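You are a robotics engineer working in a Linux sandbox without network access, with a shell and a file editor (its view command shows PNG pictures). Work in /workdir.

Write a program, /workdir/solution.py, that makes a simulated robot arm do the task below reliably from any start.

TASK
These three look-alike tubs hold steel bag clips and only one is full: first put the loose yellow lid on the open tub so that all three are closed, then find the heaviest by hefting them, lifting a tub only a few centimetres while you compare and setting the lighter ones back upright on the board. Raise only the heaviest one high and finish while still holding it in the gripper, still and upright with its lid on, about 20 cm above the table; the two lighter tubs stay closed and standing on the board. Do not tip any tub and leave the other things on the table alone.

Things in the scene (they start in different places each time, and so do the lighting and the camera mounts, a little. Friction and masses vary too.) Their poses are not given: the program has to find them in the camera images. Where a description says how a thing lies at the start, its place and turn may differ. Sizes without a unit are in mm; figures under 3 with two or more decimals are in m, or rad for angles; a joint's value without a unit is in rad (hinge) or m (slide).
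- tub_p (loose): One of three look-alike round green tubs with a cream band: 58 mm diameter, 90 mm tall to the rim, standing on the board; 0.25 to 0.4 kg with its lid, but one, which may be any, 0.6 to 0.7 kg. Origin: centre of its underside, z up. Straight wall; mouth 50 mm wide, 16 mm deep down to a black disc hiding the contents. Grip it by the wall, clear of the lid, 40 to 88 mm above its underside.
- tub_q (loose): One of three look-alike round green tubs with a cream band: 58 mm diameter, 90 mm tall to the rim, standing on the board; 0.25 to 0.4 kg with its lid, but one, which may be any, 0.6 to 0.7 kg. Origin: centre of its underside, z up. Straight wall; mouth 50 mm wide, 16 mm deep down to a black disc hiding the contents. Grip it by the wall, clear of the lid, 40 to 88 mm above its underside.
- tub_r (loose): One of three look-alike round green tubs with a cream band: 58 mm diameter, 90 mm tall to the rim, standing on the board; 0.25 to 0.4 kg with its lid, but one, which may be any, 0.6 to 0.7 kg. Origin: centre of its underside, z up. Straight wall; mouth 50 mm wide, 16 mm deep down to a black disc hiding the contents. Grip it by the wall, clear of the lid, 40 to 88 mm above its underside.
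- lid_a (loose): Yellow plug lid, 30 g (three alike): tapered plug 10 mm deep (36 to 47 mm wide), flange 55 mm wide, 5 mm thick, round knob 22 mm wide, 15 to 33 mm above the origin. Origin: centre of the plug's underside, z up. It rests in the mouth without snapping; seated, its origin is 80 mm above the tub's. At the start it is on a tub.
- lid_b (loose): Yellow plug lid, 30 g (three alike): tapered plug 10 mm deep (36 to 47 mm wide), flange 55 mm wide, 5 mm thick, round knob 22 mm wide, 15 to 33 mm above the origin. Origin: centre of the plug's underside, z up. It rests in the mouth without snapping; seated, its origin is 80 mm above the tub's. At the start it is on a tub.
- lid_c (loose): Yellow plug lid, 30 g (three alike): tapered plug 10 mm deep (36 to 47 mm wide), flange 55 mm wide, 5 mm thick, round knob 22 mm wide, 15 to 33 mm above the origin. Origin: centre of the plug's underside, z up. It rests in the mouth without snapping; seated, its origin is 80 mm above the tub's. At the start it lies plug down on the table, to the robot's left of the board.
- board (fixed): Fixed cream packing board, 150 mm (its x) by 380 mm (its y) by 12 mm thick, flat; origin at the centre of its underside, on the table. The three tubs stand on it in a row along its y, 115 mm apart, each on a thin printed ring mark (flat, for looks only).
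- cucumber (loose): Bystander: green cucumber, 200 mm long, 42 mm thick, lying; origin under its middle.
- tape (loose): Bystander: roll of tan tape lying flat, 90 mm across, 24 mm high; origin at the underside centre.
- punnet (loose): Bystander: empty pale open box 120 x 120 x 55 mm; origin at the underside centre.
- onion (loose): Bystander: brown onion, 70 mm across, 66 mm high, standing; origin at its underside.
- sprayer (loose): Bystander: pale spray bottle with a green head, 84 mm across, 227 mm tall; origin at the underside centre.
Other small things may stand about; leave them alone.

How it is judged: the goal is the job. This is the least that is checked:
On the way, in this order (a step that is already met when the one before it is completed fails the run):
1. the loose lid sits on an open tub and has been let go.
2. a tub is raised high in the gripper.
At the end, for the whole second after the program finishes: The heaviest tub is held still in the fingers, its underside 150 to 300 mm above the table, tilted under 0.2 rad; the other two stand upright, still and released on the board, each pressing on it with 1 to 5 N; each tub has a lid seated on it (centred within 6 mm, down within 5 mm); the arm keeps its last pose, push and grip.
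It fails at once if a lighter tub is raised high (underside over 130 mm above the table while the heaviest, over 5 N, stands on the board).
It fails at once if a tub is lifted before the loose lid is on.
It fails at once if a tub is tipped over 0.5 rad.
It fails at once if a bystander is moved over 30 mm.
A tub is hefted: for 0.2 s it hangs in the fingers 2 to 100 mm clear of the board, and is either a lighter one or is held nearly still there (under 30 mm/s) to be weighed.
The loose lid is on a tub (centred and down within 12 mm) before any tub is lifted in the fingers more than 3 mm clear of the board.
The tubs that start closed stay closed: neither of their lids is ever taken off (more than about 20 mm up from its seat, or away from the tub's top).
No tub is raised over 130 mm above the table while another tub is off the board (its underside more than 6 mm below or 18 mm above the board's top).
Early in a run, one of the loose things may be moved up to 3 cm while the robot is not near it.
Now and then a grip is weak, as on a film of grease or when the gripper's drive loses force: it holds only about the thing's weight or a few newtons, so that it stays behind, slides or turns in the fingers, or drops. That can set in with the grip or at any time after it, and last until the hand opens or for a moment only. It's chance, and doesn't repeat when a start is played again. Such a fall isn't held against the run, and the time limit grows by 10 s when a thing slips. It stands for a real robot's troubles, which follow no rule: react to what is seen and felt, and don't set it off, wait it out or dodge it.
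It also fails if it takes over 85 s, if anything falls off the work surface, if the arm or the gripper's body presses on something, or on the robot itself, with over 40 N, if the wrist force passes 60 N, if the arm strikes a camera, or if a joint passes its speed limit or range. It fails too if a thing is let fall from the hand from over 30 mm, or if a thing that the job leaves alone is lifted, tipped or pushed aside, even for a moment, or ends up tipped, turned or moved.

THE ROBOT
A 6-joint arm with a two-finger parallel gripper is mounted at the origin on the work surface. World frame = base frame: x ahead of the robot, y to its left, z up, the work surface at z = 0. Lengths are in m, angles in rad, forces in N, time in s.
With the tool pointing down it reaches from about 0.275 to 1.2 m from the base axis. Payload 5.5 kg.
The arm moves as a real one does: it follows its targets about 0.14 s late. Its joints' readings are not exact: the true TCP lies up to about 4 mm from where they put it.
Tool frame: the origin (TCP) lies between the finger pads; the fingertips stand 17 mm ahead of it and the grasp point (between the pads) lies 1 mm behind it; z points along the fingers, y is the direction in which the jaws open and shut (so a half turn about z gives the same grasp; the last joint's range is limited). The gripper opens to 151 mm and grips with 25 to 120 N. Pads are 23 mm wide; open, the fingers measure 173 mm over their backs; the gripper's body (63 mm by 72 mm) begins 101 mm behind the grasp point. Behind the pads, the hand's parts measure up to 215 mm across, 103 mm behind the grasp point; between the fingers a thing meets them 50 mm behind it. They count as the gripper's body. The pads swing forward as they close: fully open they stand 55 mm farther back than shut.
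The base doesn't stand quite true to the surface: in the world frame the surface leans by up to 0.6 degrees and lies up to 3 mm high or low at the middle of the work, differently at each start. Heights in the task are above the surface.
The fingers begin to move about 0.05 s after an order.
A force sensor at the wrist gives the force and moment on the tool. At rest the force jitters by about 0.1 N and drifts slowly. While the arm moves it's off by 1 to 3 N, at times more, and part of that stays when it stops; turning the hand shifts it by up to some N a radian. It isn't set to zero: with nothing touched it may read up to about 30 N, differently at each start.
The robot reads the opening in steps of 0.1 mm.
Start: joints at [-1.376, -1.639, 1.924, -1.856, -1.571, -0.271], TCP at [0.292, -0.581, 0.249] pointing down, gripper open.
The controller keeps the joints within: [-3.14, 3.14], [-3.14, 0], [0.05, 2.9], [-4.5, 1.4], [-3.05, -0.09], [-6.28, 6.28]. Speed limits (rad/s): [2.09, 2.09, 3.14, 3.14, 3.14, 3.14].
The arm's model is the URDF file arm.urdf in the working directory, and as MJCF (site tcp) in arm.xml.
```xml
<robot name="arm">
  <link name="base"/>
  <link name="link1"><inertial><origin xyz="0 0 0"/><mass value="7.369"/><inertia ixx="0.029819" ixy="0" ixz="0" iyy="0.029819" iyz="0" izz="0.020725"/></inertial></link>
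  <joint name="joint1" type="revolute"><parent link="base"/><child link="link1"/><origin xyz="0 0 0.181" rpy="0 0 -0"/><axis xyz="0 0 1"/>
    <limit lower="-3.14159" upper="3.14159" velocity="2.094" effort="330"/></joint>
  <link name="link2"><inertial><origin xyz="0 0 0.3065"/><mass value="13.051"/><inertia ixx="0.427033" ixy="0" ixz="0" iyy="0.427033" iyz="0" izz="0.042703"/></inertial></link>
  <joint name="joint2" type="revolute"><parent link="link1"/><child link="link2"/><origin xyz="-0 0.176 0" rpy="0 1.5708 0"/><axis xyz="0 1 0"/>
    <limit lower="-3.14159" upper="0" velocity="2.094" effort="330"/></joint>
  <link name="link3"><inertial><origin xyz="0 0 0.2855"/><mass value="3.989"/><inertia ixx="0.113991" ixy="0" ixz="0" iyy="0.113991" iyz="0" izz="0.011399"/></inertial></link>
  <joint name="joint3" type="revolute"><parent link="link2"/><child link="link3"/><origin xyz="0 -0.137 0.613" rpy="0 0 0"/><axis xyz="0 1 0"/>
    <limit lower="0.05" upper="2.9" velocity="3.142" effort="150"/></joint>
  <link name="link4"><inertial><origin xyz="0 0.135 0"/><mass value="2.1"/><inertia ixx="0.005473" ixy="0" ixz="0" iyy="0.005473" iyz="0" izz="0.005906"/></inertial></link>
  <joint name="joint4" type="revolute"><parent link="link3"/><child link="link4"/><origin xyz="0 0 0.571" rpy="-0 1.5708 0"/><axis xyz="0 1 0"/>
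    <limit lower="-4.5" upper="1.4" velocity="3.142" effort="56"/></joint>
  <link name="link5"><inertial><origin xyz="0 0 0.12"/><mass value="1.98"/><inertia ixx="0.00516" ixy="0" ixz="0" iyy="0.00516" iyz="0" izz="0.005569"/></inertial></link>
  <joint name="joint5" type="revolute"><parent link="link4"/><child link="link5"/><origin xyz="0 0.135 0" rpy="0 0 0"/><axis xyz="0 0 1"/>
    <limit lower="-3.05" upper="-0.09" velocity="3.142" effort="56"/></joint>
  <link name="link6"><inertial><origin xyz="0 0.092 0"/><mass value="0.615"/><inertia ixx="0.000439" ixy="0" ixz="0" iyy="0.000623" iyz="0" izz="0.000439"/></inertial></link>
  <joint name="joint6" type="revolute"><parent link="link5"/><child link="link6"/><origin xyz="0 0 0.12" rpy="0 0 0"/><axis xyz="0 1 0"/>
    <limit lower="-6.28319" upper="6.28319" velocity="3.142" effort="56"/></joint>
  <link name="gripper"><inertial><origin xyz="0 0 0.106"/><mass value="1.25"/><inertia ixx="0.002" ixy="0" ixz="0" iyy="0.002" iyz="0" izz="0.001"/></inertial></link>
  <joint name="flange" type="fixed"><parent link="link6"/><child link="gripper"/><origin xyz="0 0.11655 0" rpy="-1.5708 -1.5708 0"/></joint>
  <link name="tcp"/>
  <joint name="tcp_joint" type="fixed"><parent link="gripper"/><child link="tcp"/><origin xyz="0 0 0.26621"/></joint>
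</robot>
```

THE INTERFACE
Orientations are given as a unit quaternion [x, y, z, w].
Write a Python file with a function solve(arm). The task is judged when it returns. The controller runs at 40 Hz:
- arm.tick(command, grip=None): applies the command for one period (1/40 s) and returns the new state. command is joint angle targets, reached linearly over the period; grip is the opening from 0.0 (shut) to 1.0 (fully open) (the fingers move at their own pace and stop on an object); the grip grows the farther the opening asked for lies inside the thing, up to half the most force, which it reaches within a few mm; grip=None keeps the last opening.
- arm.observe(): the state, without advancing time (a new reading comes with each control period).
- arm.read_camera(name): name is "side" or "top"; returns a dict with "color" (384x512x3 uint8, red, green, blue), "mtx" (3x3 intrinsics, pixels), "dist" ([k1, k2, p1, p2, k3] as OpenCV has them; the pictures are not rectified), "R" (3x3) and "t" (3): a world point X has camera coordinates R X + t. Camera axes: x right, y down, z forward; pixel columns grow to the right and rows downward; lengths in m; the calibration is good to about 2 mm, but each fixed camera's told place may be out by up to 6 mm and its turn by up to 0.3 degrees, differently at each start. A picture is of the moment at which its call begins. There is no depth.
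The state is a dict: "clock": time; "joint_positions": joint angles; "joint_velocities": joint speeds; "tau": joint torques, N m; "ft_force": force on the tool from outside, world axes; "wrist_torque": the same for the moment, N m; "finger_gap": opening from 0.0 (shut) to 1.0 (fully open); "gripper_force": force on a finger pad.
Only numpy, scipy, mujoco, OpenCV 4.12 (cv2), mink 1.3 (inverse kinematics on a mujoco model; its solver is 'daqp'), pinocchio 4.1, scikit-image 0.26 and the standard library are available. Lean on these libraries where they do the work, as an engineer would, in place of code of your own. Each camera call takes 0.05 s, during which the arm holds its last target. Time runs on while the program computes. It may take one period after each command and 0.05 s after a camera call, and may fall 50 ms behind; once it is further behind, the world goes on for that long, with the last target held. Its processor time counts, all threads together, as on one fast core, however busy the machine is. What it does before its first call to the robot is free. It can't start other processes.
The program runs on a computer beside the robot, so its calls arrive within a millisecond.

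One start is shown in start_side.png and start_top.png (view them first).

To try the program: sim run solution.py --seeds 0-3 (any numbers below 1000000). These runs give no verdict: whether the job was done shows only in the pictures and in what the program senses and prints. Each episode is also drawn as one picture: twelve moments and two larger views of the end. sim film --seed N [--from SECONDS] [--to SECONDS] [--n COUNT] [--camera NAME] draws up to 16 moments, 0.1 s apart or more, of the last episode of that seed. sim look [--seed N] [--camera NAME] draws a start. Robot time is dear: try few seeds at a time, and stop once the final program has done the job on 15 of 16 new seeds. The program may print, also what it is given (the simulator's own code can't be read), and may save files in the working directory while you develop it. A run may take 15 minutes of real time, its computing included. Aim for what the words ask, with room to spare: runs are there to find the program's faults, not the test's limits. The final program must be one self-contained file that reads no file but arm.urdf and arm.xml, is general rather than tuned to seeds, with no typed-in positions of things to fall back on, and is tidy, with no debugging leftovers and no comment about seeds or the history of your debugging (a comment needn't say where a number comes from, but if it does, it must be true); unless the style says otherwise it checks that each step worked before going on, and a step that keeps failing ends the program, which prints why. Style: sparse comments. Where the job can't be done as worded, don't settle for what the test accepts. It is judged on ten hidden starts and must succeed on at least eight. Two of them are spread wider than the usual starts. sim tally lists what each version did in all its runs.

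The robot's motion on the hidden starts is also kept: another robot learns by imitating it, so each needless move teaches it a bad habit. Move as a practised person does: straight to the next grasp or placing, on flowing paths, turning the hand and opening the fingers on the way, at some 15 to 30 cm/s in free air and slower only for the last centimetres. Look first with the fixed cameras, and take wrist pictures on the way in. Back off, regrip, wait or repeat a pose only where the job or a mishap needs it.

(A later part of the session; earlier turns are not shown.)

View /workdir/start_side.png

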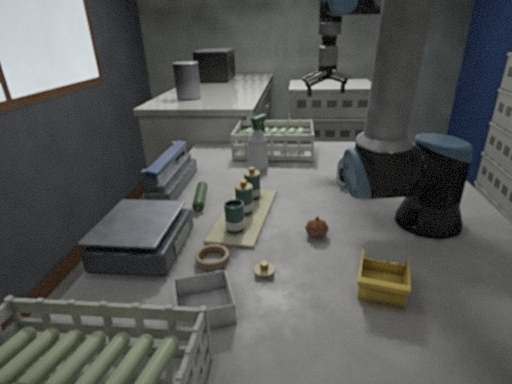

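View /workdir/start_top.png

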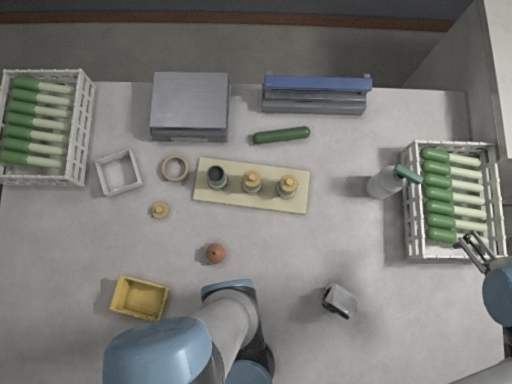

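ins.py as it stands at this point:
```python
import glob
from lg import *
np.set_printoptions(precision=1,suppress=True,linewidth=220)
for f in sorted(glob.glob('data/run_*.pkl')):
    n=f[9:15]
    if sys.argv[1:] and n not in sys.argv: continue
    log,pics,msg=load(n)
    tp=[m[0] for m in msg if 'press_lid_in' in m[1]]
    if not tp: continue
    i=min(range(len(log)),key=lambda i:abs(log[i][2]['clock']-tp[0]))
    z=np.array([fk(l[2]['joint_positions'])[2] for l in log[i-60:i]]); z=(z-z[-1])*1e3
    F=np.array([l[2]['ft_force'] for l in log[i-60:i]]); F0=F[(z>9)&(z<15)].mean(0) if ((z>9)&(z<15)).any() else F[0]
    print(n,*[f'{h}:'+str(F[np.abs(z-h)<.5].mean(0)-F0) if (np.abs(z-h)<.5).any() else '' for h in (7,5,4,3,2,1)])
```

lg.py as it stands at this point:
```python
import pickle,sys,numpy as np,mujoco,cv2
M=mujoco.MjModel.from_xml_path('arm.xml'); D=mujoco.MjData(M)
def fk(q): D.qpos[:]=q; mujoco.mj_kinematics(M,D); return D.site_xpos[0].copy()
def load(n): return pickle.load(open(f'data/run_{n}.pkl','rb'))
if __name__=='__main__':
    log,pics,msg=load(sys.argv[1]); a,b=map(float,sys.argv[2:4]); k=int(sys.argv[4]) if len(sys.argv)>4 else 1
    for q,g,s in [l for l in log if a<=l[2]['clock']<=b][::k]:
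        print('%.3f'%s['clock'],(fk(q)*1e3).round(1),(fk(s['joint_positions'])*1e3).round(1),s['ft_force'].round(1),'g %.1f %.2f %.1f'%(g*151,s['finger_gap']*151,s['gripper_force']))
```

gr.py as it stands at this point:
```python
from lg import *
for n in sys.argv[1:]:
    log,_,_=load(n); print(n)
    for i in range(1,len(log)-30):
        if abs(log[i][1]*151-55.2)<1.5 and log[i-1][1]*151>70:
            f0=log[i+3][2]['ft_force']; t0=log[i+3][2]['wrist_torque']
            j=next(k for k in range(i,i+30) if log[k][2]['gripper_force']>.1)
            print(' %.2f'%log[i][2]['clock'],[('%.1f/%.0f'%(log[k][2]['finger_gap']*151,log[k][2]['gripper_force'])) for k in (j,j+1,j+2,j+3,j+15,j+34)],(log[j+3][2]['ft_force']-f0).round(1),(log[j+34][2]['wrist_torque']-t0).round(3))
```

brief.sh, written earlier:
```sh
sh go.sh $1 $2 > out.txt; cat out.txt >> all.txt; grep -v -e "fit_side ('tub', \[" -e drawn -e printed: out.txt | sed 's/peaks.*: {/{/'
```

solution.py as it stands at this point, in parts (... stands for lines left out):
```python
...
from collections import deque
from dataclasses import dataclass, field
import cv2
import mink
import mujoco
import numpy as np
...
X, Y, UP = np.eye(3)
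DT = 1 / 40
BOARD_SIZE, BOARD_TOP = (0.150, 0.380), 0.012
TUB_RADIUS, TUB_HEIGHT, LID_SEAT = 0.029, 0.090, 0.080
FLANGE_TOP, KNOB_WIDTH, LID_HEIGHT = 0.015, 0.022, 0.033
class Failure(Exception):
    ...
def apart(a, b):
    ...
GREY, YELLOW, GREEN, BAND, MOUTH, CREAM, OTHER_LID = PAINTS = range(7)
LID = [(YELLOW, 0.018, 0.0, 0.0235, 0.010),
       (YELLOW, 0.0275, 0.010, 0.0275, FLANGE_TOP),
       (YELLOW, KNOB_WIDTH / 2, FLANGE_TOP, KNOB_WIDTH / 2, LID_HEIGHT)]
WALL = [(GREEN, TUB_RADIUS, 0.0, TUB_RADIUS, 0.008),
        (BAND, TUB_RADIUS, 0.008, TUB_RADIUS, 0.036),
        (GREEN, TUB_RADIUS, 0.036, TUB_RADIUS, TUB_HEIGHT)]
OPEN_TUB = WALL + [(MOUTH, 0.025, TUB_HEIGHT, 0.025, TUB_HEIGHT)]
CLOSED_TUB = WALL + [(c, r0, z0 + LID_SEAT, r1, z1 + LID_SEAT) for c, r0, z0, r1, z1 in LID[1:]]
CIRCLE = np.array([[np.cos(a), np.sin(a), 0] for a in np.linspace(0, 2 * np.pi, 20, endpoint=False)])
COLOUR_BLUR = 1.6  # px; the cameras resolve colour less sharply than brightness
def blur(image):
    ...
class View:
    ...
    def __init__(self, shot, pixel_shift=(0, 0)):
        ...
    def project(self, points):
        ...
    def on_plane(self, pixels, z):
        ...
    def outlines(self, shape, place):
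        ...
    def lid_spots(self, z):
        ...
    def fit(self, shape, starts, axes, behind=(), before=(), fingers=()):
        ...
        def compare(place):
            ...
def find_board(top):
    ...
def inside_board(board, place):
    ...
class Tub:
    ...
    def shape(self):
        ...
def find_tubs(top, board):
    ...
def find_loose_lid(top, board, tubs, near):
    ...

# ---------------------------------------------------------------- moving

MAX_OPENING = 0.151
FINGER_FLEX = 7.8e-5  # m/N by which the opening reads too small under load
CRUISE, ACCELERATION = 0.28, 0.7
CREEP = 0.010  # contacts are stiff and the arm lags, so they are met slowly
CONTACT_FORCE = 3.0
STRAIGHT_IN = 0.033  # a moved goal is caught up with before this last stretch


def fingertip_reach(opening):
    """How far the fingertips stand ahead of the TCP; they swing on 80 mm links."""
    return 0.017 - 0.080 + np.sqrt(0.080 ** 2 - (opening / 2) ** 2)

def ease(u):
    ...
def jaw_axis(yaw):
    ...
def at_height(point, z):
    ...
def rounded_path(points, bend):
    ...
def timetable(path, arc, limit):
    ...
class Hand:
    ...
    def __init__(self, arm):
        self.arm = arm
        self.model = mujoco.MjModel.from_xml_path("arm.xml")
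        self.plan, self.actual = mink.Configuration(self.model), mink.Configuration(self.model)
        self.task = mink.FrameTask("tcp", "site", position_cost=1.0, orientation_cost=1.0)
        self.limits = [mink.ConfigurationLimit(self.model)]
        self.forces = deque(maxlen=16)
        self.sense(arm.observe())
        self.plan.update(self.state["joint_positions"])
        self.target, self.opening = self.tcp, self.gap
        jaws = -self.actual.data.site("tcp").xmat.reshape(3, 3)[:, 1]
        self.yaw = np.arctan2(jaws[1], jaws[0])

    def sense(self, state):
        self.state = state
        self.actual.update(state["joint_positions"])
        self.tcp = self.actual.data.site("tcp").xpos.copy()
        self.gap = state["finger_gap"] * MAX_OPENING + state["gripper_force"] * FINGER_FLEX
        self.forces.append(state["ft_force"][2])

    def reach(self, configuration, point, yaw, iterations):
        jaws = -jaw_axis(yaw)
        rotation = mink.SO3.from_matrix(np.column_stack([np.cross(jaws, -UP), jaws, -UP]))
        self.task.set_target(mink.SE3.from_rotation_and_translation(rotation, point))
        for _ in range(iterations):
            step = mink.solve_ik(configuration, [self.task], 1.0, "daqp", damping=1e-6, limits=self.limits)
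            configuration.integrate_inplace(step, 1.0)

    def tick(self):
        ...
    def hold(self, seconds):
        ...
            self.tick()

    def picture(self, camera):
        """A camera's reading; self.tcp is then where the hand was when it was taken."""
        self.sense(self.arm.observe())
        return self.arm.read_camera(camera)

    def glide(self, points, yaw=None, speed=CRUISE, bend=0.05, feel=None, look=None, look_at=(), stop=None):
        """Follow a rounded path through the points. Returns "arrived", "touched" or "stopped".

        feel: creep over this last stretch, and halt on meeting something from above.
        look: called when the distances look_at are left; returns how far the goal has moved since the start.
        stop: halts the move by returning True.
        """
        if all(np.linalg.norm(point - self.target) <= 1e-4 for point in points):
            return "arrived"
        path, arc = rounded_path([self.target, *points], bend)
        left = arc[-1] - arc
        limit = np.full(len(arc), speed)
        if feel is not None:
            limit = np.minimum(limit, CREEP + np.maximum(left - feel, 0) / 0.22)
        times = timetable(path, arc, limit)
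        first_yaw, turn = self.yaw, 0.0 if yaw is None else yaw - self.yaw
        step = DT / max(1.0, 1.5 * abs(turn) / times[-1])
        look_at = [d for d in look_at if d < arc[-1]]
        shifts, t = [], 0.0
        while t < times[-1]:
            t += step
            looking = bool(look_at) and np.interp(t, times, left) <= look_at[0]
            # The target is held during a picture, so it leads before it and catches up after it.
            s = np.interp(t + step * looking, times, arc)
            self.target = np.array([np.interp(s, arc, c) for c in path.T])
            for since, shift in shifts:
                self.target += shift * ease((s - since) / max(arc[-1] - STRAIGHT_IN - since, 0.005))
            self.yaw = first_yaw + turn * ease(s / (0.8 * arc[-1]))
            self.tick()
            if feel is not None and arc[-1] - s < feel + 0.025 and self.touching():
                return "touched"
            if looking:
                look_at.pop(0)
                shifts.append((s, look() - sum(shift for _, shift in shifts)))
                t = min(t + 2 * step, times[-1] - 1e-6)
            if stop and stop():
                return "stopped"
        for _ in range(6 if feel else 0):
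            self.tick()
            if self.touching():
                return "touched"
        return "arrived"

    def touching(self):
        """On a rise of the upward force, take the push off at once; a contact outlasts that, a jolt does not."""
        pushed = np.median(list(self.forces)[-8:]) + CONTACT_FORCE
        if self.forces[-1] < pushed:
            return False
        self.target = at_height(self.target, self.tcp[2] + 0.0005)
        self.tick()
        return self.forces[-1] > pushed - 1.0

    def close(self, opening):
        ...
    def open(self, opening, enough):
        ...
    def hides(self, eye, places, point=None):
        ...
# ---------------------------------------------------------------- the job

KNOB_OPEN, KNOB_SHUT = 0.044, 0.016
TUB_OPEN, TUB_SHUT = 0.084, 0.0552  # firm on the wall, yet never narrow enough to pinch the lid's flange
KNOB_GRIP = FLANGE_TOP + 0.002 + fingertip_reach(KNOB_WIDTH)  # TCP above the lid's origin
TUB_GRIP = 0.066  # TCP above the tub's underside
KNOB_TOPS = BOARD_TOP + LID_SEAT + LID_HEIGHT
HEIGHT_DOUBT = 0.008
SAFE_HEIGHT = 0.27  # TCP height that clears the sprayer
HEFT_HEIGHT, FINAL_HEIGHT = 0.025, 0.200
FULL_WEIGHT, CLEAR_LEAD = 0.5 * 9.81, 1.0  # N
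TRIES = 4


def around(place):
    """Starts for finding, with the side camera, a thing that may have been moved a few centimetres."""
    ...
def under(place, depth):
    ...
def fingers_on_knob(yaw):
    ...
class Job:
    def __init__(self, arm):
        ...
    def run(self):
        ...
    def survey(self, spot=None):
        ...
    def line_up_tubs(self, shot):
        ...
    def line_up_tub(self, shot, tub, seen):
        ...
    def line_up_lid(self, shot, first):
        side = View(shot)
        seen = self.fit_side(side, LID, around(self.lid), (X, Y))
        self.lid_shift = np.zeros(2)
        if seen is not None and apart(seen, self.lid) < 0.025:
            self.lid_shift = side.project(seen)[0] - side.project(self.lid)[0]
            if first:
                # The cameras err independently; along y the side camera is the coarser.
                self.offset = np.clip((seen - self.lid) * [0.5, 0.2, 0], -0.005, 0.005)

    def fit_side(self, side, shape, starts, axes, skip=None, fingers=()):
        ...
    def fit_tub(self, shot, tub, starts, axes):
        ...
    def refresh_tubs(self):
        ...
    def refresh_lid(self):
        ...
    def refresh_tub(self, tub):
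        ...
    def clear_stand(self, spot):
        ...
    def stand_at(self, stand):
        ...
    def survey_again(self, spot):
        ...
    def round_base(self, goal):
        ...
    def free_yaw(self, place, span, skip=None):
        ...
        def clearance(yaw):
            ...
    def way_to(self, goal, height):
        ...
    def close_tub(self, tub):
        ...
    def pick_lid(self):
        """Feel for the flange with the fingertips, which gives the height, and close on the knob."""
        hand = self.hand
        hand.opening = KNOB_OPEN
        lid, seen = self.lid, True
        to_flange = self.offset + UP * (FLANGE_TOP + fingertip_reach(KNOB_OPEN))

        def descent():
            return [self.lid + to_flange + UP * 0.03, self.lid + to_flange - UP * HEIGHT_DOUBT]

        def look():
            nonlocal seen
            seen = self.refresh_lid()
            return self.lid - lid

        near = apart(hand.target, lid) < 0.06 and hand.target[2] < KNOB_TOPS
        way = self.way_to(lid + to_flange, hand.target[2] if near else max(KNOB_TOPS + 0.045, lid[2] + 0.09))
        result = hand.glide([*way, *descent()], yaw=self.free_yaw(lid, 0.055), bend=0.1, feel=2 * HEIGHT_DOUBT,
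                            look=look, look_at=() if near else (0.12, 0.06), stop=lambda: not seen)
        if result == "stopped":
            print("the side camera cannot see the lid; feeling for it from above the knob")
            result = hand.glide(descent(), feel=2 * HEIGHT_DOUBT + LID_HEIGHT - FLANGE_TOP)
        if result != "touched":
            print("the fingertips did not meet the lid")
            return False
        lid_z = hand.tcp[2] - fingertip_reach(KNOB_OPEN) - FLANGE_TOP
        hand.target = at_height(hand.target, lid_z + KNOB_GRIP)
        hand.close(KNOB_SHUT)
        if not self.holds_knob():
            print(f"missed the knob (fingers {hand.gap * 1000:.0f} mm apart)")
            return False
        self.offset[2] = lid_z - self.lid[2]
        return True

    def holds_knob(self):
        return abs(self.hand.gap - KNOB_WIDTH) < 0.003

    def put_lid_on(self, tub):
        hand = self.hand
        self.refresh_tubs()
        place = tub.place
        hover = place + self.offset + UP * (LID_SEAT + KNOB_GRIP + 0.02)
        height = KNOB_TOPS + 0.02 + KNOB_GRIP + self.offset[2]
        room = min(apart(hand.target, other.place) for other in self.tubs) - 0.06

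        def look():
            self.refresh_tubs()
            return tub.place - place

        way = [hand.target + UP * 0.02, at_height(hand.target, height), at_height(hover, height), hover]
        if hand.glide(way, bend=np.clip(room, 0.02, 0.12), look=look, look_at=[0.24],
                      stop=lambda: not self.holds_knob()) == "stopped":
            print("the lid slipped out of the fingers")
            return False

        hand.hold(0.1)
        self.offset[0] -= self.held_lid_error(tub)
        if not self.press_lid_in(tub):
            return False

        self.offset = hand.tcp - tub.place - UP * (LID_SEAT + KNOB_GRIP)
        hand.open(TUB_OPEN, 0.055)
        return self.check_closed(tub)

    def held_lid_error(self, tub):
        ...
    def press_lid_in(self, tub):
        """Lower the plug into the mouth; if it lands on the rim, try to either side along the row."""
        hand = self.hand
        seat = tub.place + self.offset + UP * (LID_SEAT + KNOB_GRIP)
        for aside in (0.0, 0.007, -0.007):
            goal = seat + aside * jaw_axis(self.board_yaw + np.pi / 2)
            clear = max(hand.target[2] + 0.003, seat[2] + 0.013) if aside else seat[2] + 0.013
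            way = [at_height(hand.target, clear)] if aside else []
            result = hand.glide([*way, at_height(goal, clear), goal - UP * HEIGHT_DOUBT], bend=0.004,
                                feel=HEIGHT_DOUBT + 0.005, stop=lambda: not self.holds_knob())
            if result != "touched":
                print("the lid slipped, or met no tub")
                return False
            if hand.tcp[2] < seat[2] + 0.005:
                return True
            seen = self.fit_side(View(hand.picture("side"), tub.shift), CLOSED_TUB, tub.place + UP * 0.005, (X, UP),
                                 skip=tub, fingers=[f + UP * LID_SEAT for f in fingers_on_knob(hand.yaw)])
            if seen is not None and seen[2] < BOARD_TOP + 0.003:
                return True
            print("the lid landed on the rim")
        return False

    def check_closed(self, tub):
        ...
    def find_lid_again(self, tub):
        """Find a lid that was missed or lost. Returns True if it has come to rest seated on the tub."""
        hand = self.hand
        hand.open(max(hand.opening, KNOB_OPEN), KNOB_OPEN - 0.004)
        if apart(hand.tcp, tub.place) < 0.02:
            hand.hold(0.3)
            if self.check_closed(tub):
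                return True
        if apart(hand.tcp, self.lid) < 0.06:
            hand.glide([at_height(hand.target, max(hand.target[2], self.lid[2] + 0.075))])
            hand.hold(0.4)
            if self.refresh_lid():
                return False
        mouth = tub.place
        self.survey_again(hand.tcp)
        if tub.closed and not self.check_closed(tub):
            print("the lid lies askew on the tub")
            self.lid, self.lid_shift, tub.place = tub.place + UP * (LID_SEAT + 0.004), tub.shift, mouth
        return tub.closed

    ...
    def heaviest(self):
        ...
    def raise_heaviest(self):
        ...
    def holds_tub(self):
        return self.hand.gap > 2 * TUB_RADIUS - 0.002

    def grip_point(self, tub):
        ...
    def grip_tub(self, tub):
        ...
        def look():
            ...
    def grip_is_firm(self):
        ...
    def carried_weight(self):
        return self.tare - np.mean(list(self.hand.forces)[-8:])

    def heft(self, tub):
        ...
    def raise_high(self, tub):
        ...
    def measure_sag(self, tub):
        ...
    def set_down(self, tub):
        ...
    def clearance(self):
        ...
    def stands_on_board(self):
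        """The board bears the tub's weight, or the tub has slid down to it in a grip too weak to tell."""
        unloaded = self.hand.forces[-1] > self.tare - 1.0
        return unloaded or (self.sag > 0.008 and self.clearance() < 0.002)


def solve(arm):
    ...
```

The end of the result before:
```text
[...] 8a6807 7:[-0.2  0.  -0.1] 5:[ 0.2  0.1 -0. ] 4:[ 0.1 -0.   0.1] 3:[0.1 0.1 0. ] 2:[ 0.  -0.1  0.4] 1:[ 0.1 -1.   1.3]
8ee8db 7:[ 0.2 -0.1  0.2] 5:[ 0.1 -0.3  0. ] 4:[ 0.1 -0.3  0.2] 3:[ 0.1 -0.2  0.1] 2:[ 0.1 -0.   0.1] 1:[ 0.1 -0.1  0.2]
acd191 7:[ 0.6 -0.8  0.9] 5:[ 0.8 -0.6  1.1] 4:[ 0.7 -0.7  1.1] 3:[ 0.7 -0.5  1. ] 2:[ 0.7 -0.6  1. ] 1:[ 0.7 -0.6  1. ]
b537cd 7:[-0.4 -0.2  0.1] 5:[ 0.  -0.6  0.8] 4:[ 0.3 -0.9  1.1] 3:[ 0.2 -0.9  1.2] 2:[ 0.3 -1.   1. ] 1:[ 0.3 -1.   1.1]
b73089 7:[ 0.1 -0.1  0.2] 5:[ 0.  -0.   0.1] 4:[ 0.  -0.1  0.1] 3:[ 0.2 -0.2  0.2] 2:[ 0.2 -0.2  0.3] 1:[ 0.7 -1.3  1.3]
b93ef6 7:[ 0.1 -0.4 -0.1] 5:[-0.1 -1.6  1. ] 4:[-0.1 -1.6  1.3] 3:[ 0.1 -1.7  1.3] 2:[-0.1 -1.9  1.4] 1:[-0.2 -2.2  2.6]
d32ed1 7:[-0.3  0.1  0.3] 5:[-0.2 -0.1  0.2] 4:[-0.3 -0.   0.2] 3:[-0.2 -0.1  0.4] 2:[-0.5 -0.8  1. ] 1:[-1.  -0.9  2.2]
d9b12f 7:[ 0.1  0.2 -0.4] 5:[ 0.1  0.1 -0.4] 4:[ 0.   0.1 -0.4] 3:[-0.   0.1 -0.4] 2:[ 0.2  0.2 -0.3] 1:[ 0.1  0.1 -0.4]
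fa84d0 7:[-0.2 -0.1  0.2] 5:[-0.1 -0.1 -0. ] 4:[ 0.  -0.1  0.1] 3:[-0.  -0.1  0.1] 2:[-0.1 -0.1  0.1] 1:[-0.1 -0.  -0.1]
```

```bash
cd /workdir; cat > v9.py <<'E'
import pickle
from solution import *
np.set_printoptions(precision=1,suppress=True,linewidth=200)
d=pickle.load(open('data/d7dea0.pkl','rb'))
class A:
    def observe(x): return d['s']
    def read_camera(x,c): return d[c][0]
J=Job(A()); J.survey(); print(J.lid*1e3,J.lid_shift); v=View(d['side'][0])
for st in (J.lid,around(J.lid)): print((J.fit_side(v,LID,st,(X,Y))-J.lid)*1e3)
u=v.project(J.lid)[0].astype(int); b=np.s_[u[1]-35:u[1]+25,u[0]-40:u[0]+40]
g=lambda a:cv2.cvtColor(np.uint8(a.clip(0,255)),cv2.COLOR_GRAY2BGR)
cv2.imwrite('pics/f.png',cv2.resize(np.hstack([d['side'][0]['color'][b][...,::-1],g(v.red[b]*500+80),g(v.yellow[b]*600+30)]),None,fx=6,fy=6,interpolation=0))
E
python v9.py
```

View /workdir/pics/f.png

```text
[445.6 205.8  -0. ] [0. 0.]
[ 14.7 -16.3   0. ]
[ 17.4 -18.6   0. ]
```

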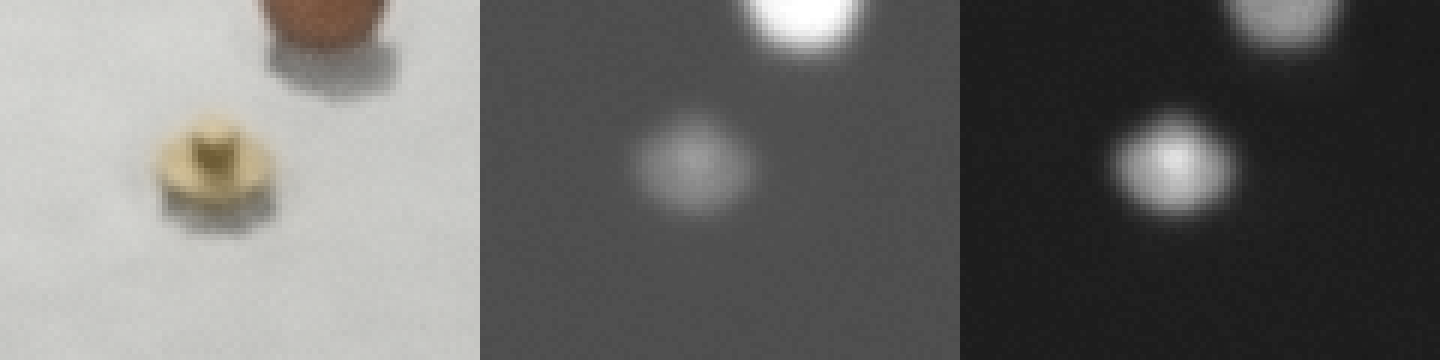

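```bash
cd /workdir; python - <<'E'
s=open('solution.py').read()
def rep(a,b):
    global s
    assert s.count(a)==1,(a,s.count(a)); s=s.replace(a,b)
rep("apart(seen, self.lid) < 0.025","apart(seen, self.lid) < 0.04")
rep("np.clip((seen - self.lid) * [0.5, 0.2, 0], -0.005, 0.005)","(seen - self.lid) * [0.5, 0.2, 0]")
rep("(0.0, 0.007, -0.007)","(0.0, -0.01, 0.01)")
rep("self.hand.gap > 2 * TUB_RADIUS - 0.002","self.hand.gap > TUB_SHUT + 0.0005")
rep('''feel=None, look=None, look_at=(), stop=None):''','''feel=None, give=False,
              look=None, look_at=(), stop=None):''')
rep('''from above.
        look:''','''from above.
        give: yield to sideways pushes while creeping.
        look:''')
rep("        shifts, t = [], 0.0\n","        shifts, yielded, unpushed, t = [], np.zeros(3), None, 0.0\n")
rep("for c in path.T])\n            for since","for c in path.T]) + yielded\n            for since")
rep('''            if looking:
                look_at.pop''','''            if give and arc[-1] - s < feel + 0.004:
                if unpushed is None:
                    unpushed = self.force(4)
                push = (self.force(2) - unpushed) * [1, 1, 0]
                yielded += (push - np.clip(push, -0.4, 0.4)).clip(-0.8, 0.8) * GIVE * DT
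            if looking:
                look_at.pop''')
rep("CONTACT_FORCE = 3.0\n","CONTACT_FORCE = 3.0  # N\nGIVE = 0.014  # m/s per N\n")
rep('self.forces.append(state["ft_force"][2])','self.forces.append(np.array(state["ft_force"]))')
rep('''    def reach(self''','''    def force(self, samples=1):
        """The median of the latest wrist force readings."""
        return np.median(list(self.forces)[-samples:], axis=0)

    def reach(self''')
rep("np.median(list(self.forces)[-8:]) + CONTACT","self.force(8)[2] + CONTACT")
rep("np.mean(list(self.hand.forces)[-8:])","self.hand.force(8)[2]")
s=s.replace("self.forces[-1]","self.force()[2]").replace("self.hand.forces[-1]","self.hand.force()[2]")
rep("deque(maxlen=16)","deque(maxlen=8)")
rep("feel=HEIGHT_DOUBT + 0.005, stop=","feel=HEIGHT_DOUBT + 0.005, give=True, stop=")
rep("        place = tub.place\n        hover","        place = tub.place\n        self.offset[1] = self.pick_offset_y + Y_STRETCH * (place[1] - self.lid[1])\n        hover")
s=s.replace("        self.offset[1] = self.pick_offset_y + Y_STRETCH * (place[1] - self.lid[1])\n","")
rep("        self.offset[2] = lid_z - self.lid[2]\n","        self.offset[2] = lid_z - self.lid[2]\n")
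rep("        hover = place + self.offset + UP * (LID_SEAT + KNOB_GRIP + 0.02)\n","        hover = self.seat_point(tub) + UP * 0.02\n")
rep("        seat = tub.place + self.offset + UP * (LID_SEAT + KNOB_GRIP)\n","        seat = self.seat_point(tub)\n")
rep("    def put_lid_on(self",'''    def seat_point(self, tub):
        """Where the TCP is when the held lid sits on the tub."""
        stretch = Y * CARRY_STRETCH * (tub.place[1] - self.lid[1])
        return tub.place + self.offset + stretch + UP * (LID_SEAT + KNOB_GRIP)

    def put_lid_on(self''')
rep("HEIGHT_DOUBT = 0.008\n","HEIGHT_DOUBT = 0.008\nCARRY_STRETCH = 0.004  # share by which a carry along y, as the cameras measure it, tends to fall short\n")
open('solution.py','w').write(s)
i=open('inj.txt').read()
i=i.replace("_PLAN={","_PLAN={'38796b':'rim+','d9b12f':'rim+','b93ef6':'rim-'}\n_OLD={").replace(".0095",".010")
open('inj.txt','w').write(i)
E
python rp.py 2>&1 | head -3; sh brief.sh 3 inj.txt; sh brief.sh 11 inj.txt; sh brief.sh 17-18; sh brief.sh 5; python ins.py 638c73 09d356 acd191
```

View /workdir/pics/film_79_4.png

```text
384 0.0018020149340187129 0.0
09d356 [-0.6 -1.3 -1.3 -0.3 -0.3] [-0.7 -0.2] [0.9 1.4 1.2 2.1]
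Traceback (most recent call last):
seed 3: ran (23.82 s)
  {'wrist_N': 14.68, 'joint_speed': 0.34}
    0.05    . survey (True, [('o', [458.5, -271.2]), ('c', [474.1, -156.8]), ('c', [489.4, -42.8])], [467.4, 313.4, -0.0], 'off', [-0.1, 1.4, 0.0])
    0.05 INJECT rim+
    3.67    . fit_side ('lid', [21.2, -8.7, 0.0])
    3.98    . fit_side ('lid', [-0.0, -0.0, 0.0])
    6.08    . pick_lid (True, [-0.1, 1.4, -2.5], 22.1)
    9.28    . fit_side ('lid', [-0.2, 0.0, 0.0])
    9.85 the lid landed on the rim
    11.32    . press_lid_in (True, 'seat err', [-1.1, -11.9, -1.7], [0.0, 11.4, -2.5])
    11.62 the lid is on
    13.55 tub 1 weighs 2.70 N
    14.78    . set_down (True, 1.2)
    17.35 tub 2 weighs 2.81 N
    18.15    . set_down (True, 5.3)
    20.70 tub 3 weighs 6.18 N
    22.48 holding the heaviest tub up
    log 38796b
1 run
seed 11: ran (24.8 s)
  {'wrist_N': 18.22, 'joint_speed': 0.32}
    0.05    . survey (True, [('o', [483.1, -257.4]), ('c', [505.9, -144.4]), ('c', [529.0, -31.6])], [528.5, 335.8, -0.0], 'off', [6.6, 0.7, 0.0])
    0.05 INJECT rim-
    3.83    . fit_side ('lid', [-8.2, 26.0, 0.0])
    4.10    . fit_side ('lid', [0.1, 0.1, 0.0])
    6.45    . pick_lid (True, [6.6, 0.7, -4.9], 22.1)
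    9.82    . fit_side ('lid', [-0.0, 0.0, 0.0])
    10.30 the lid landed on the rim
    10.78 the lid landed on the rim
    11.95    . press_lid_in (True, 'seat err', [1.6, 5.8, 2.3], [6.7, -9.3, -4.9])
    12.25 the lid is on
    14.18 tub 1 weighs 6.20 N
    15.45    . set_down (True, 0.7)
    18.02 tub 2 weighs 2.56 N
    19.12    . set_down (True, 3.6)
    21.68 tub 1 weighs 6.14 N
    23.45 holding the heaviest tub up
    log b93ef6
1 run
seed 17: ran (22.75 s)
  {'wrist_N': 10.7, 'joint_speed': 0.35}
    0.05    . survey (True, [('o', [509.1, -283.9]), ('c', [515.4, -169.3]), ('c', [522.2, -54.4])], [440.4, 242.3, -0.0], 'off', [2.9, -3.1, 0.0])
    3.40    . fit_side ('lid', [0.6, -16.2, 0.0])
    3.70    . fit_side ('lid', [-0.0, -0.1, 0.0])
    5.33    . pick_lid (True, [2.9, -3.1, 2.2], 22.1)
    8.30    . fit_side ('lid', [-5.0, 0.0, 0.0])
    9.95    . press_lid_in (True, 'seat err', [0.1, -1.7, -4.3], [8.0, -3.1, 2.2])
    10.25 the lid is on
    12.12 tub 1 weighs 2.86 N
    13.30    . set_down (True, 0.8)
    15.90 tub 2 weighs 3.21 N
    17.05    . set_down (True, 0.5)
    19.62 tub 3 weighs 6.33 N
    21.40 holding the heaviest tub up
    log 638c73
seed 18: ran (22.1 s)
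  {'wrist_N': 12.88, 'joint_speed': 0.31}
    0.05    . survey (True, [('c', [525.7, -224.5]), ('c', [547.4, -111.3]), ('o', [569.0, 1.3])], [551.5, 341.1, -0.0], 'off', [-0.6, 1.1, 0.0])
    3.85    . fit_side ('lid', [2.8, 28.6, 0.0])
    4.15    . fit_side ('lid', [-0.1, 0.0, 0.0])
    5.80    . pick_lid (True, [-0.6, 1.1, 1.9], 22.1)
    8.28    . fit_side ('lid', [-1.4, 0.0, 0.0])
    9.50    . press_lid_in (True, 'seat err', [-0.0, -3.4, -0.1], [0.8, 1.1, 1.9])
    9.80 the lid is on
    11.68 tub 3 weighs 6.40 N
    12.72    . set_down (True, 1.0)
    15.30 tub 2 weighs 3.15 N
    16.45    . set_down (True, 1.0)
    18.98 tub 3 weighs 6.43 N
    20.75 holding the heaviest tub up
    log 09d356
2 run
seed 5: ran (23.12 s)
  {'wrist_N': 12.98, 'joint_speed': 0.31}
    0.05    . survey (True, [('o', [568.1, -182.6]), ('c', [579.4, -69.0]), ('c', [590.6, 45.0])], [539.8, 312.7, -0.0], 'off', [0.0, 0.0, 0.0])
    3.75    . fit_side ('lid', [-26.0, 12.2, 0.0])
    4.03    . fit_side ('lid', [0.1, -0.4, 0.0])
    5.80    . pick_lid (True, [0.0, 0.0, 0.9], 22.1)
    8.78    . fit_side ('lid', [0.0, 0.0, 0.0])
    10.43    . press_lid_in (True, 'seat err', [4.7, -2.8, -4.4], [0.0, 0.0, 0.9])
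    10.72 the lid is on
    12.60 tub 1 weighs 3.47 N
    13.82    . set_down (True, 0.8)
    16.40 tub 2 weighs 2.89 N
    17.48    . set_down (True, 0.8)
    20.00 tub 3 weighs 6.20 N
    21.77 holding the heaviest tub up
    log acd191
1 run
09d356 7:[ 0.3  0.  -0.1] 5:[ 0.1 -0.2  0.2] 4:[ 0.  -0.   0.2] 3:[ 0.  -0.6  0.5] 2:[-0.2 -1.3  1.5] 1:[-0.4 -1.4  1.7]
638c73 7:[0.1 0.  0.1] 5:[-0.  -0.1  0.3] 4:[-0.  -0.1  0.2] 3:[-0.1 -0.2  0.1] 2:[-0.1 -0.1  0.1] 1:[ 0.  -0.3  0.2]
acd191 7:[ 0.9 -0.3  1.1] 5:[ 0.7 -0.2  0.9] 4:[ 0.5 -0.3  0.7] 3:[ 0.6 -0.5  0.8] 2:[ 0.6 -0.7  0.8] 1:[ 0.5 -0.8  0.8]
```

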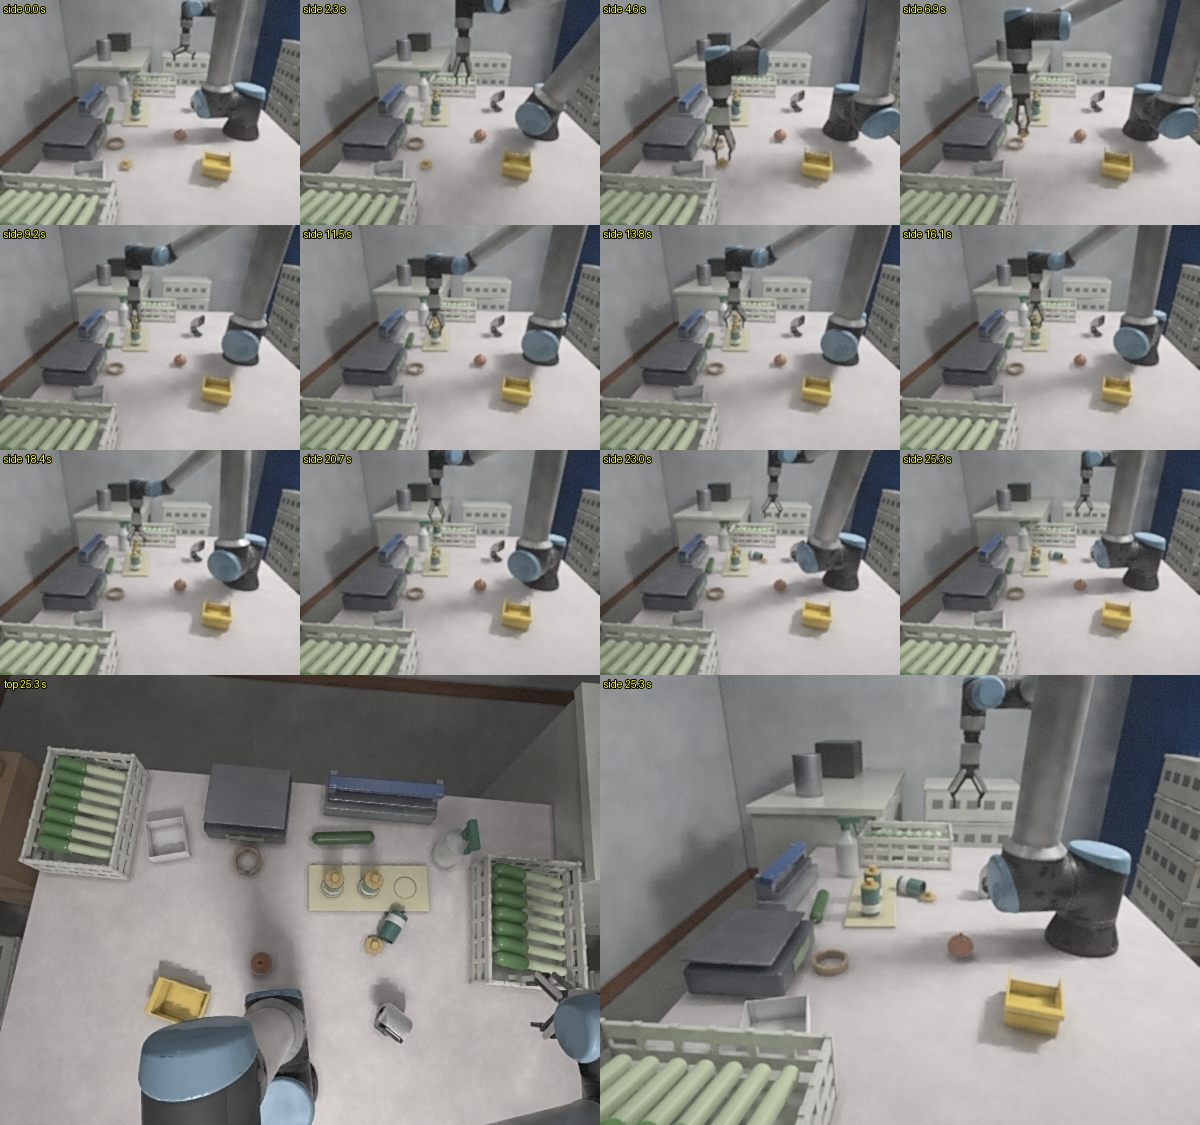

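```bash
cd /workdir; python lg.py 38796b 16.25 18.3 1 | awk 'NR<22 && NR%2 || NR>62 || NR%6==0'; echo; python lg.py b93ef6 18.7 19.2 1; python gr.py 38796b b93ef6
```

```text
16.250 [ 473.2 -157.4   73.8] [ 473.1 -157.3   74.2] [ 2.9 -0.2  0.2] g 55.2 83.94 0.0
16.300 [ 473.2 -157.4   73.8] [ 473.2 -157.3   74. ] [ 2.9 -0.3  0. ] g 55.2 77.60 0.0
16.350 [ 473.2 -157.4   73.8] [ 473.2 -157.3   73.9] [ 2.9 -0.2 -0.1] g 55.2 69.66 0.0
16.375 [ 473.2 -157.4   73.8] [ 473.2 -157.3   73.8] [ 2.9 -0.3 -0. ] g 55.2 65.68 0.0
16.400 [ 473.2 -157.4   73.8] [ 473.2 -157.3   73.8] [4.1 0.  1.2] g 55.2 61.71 0.3
16.450 [ 473.2 -157.4   73.8] [ 473.7 -157.7   74.4] [ 1.5  0.9 10.6] g 55.2 56.87 55.1
16.500 [ 473.2 -157.4   73.8] [ 473.7 -157.7   74.4] [ 0.8  1.2 10.6] g 55.2 56.74 57.6
16.525 [ 473.2 -157.4   74.3] [ 473.7 -157.7   74.4] [ 0.8  1.2 10.6] g 55.2 56.74 57.6
16.550 [ 473.2 -157.4   74.8] [ 473.7 -157.7   74.4] [1.4 0.9 9.1] g 55.2 56.74 57.7
16.600 [ 473.2 -157.4   77.3] [ 473.6 -157.6   74.5] [ 3.5 -0.5 -0.6] g 55.2 56.74 58.0
16.650 [ 473.2 -157.4   81.7] [ 473.1 -157.3   75. ] [ 2.5 -0.1 -3.9] g 55.2 56.74 58.2
16.675 [ 473.2 -157.4   84.5] [ 473.  -157.2   75.7] [ 2.6 -0.2 -4.1] g 55.2 56.74 58.2
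16.700 [ 473.2 -157.4   87.7] [ 472.9 -157.1   76.8] [ 2.6 -0.5 -3.9] g 55.2 56.74 58.2
16.750 [ 473.2 -157.4   93.1] [ 472.8 -157.    80.2] [ 3.  -0.4 -4.2] g 55.2 56.74 58.2
16.825 [ 473.2 -157.4   97.8] [ 472.9 -157.1   87.2] [ 3.1 -0.1 -3.2] g 55.2 56.74 58.2
16.975 [ 473.2 -157.4   98.8] [ 473.3 -157.4   96.7] [ 3.  0. -2.] g 55.2 56.74 58.2
17.125 [ 473.2 -157.4   98.8] [ 473.1 -157.3   98.4] [ 3.  -0.2 -2.8] g 55.2 56.74 58.2
17.275 [ 473.2 -157.4   98.8] [ 473.  -157.2   98.5] [ 3.  -0.2 -3. ] g 55.2 56.74 58.2
17.475 [ 473.2 -157.4   96.8] [ 473.1 -157.2   98.5] [ 3.  -0.3 -1.5] g 55.2 56.00 26.3
17.625 [ 473.2 -157.4   86.4] [ 473.2 -157.3   94.1] [ 2.7 -0.3 -2.4] g 55.2 56.00 28.3
17.775 [ 473.2 -157.4   80.5] [ 473.  -157.2   85.6] [ 3.3  0.1 -3.1] g 55.2 56.00 28.3
17.850 [ 473.2 -157.4   78.8] [ 473.  -157.2   82.5] [ 2.6  0.4 -3. ] g 55.2 56.00 28.3
17.875 [ 473.2 -157.4   78.3] [ 473.  -157.1   81.6] [ 2.7  0.1 -3.1] g 55.2 56.00 28.3
17.900 [ 473.2 -157.4   77.9] [ 473.  -157.1   80.8] [ 2.6 -0.2 -3.2] g 55.2 56.00 28.3
17.925 [ 473.2 -157.4   77.5] [ 473.  -157.1   80.1] [ 3.1  0.  -3.1] g 55.2 56.00 28.3
17.950 [ 473.2 -157.4   77.2] [ 473.  -157.1   79.5] [ 2.8 -0.1 -3. ] g 55.2 56.00 28.3
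17.975 [ 473.2 -157.4   76.9] [ 473.  -157.2   78.9] [ 0.1 -0.8  7.6] g 55.2 56.00 29.5
18.000 [ 473.2 -157.4   79.4] [ 473.1 -157.4   78.7] [-1.2  0.4 16.2] g 55.2 56.00 30.0
18.025 [ 473.2 -157.4   79.4] [ 473.4 -157.6   78.7] [ 0.3  0.6 14.7] g 84.0 56.00 30.0
18.050 [ 473.2 -157.4   79.4] [ 473.6 -157.7   78.8] [1.7 1.  7.3] g 84.0 56.00 29.2
18.075 [ 473.2 -157.4   79.4] [ 473.5 -157.5   78.8] [ 2.8 -0.4 -0.1] g 84.0 58.48 0.0
18.100 [ 473.2 -157.4   79.4] [ 473.3 -157.4   78.8] [ 2.5 -0.1  0.1] g 84.0 62.33 0.0
18.125 [ 473.2 -157.4   79.4] [ 473.2 -157.4   78.9] [ 2.7 -0.2  0.2] g 84.0 66.30 0.0
18.150 [ 473.2 -157.4   79.4] [ 473.2 -157.4   79.1] [ 2.9 -0.3  0.5] g 84.0 70.28 0.0
18.175 [ 473.2 -157.4   79.9] [ 473.2 -157.4   79.2] [ 3.  -0.2  0.4] g 84.0 74.25 0.0
18.200 [ 473.2 -157.4   80.4] [ 473.2 -157.4   79.3] [ 2.9 -0.3  0.3] g 84.0 78.22 0.0
18.225 [ 473.2 -157.4   81.4] [ 473.2 -157.3   79.4] [ 3.  -0.2  0.3] g 84.0 82.32 0.0
18.250 [ 473.2 -157.3   82.9] [ 473.2 -157.3   79.6] [ 3.1 -0.2 -0.3] g 84.0 83.69 0.0
18.275 [ 473.2 -157.3   84.9] [ 473.1 -157.3   79.9] [ 3.  -0.2 -0.5] g 84.0 83.94 0.0
18.300 [ 473.2 -157.3   87.3] [ 473.1 -157.3   80.5] [ 3.1  0.1 -0.6] g 84.0 83.94 0.0

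18.700 [ 514.3 -147.5   80.2] [ 514.1 -147.4   81.6] [-4.8  3.  -6.3] g 55.2 56.00 28.9
18.725 [ 514.3 -147.5   79.9] [ 514.1 -147.4   81.3] [-4.9  3.  -6.2] g 55.2 56.00 28.9
18.750 [ 514.3 -147.5   79.7] [ 514.1 -147.4   80.9] [-4.9  3.1 -6.1] g 55.2 56.00 28.9
18.775 [ 514.3 -147.5   79.4] [ 514.1 -147.4   80.6] [-4.8  3.2 -5.9] g 55.2 56.00 28.9
18.800 [ 514.3 -147.5   79.2] [ 514.1 -147.4   80.3] [-4.9  3.1 -6.2] g 55.2 56.00 28.9
18.825 [ 514.3 -147.5   78.9] [ 514.1 -147.4   80.1] [-4.8  3.2 -6. ] g 55.2 56.00 28.9
18.850 [ 514.3 -147.5   78.7] [ 514.1 -147.4   79.8] [-4.8  3.1 -6.1] g 55.2 56.00 28.9
18.875 [ 514.3 -147.5   78.4] [ 514.1 -147.4   79.5] [-4.8  3.  -6. ] g 55.2 56.00 28.9
18.900 [ 514.3 -147.5   78.2] [ 514.1 -147.4   79.3] [-4.9  3.  -5.9] g 55.2 56.00 28.9
18.925 [ 514.3 -147.5   77.9] [ 514.1 -147.4   79. ] [-4.9  3.1 -5.9] g 55.2 56.00 28.9
18.950 [ 514.3 -147.5   77.7] [ 514.1 -147.5   78.8] [-8.5  3.1  3.8] g 55.2 56.00 29.9
18.975 [ 514.3 -147.5   79.3] [ 514.3 -147.6   78.8] [-7.9  4.   6.3] g 55.2 56.00 29.9
19.000 [ 514.3 -147.5   79.3] [ 514.5 -147.7   78.8] [-7.   3.8  4.7] g 84.0 56.00 30.0
19.025 [ 514.3 -147.5   79.3] [ 514.5 -147.7   78.8] [-5.5  3.8 -0.7] g 84.0 56.00 29.4
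19.050 [ 514.3 -147.5   79.3] [ 514.4 -147.6   78.8] [-5.2  3.  -3.8] g 84.0 58.61 0.0
19.075 [ 514.3 -147.5   79.3] [ 514.4 -147.6   78.9] [-5.1  3.2 -3.4] g 84.0 62.33 0.0
19.100 [ 514.3 -147.5   79.3] [ 514.3 -147.6   79. ] [-5.   3.1 -3.3] g 84.0 66.30 0.0
19.125 [ 514.3 -147.5   79.3] [ 514.3 -147.5   79.1] [-5.1  3.  -3.1] g 84.0 70.28 0.0
19.150 [ 514.3 -147.5   79.8] [ 514.3 -147.6   79.1] [-5.   3.3 -3.1] g 84.0 74.25 0.0
19.175 [ 514.3 -147.5   80.2] [ 514.3 -147.6   79.2] [-4.9  3.1 -3.2] g 84.0 78.35 0.0
19.200 [ 514.3 -147.5   81.3] [ 514.3 -147.5   79.3] [-5.1  3.1 -3.3] g 84.0 82.32 0.0
38796b
 12.43 ['58.1/32', '57.2/62', '57.2/62', '57.2/62', '56.4/44', '56.4/44'] [-1.5  1.2  9.4] [-0.007 -0.025  0.003]
 16.23 ['61.7/0', '58.0/20', '56.9/55', '56.7/58', '56.7/58', '56.7/58'] [-2.4  1.9 10.2] [-0.016  0.002 -0.017]
 19.57 ['61.7/1', '57.9/11', '56.7/48', '56.6/51', '56.5/52', '56.5/52'] [-3.3  1.8 13. ] [-0.006 -0.021 -0.013]
b93ef6
 13.05 ['57.7/1', '56.4/38', '56.4/41', '56.4/42', '56.2/42', '56.2/42'] [-1.6  1.1  7.2] [-0.036  0.003  0.01 ]
 16.90 ['58.2/33', '57.2/62', '57.2/62', '57.2/62', '57.1/64', '57.1/62'] [-1.4  0.8  9.1] [-0.018  0.059  0.024]
 20.55 ['57.7/2', '56.4/38', '56.4/41', '56.4/42', '56.2/42', '56.2/42'] [-1.9  1.5  7.3] [-0.018 -0.     0.009]
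```

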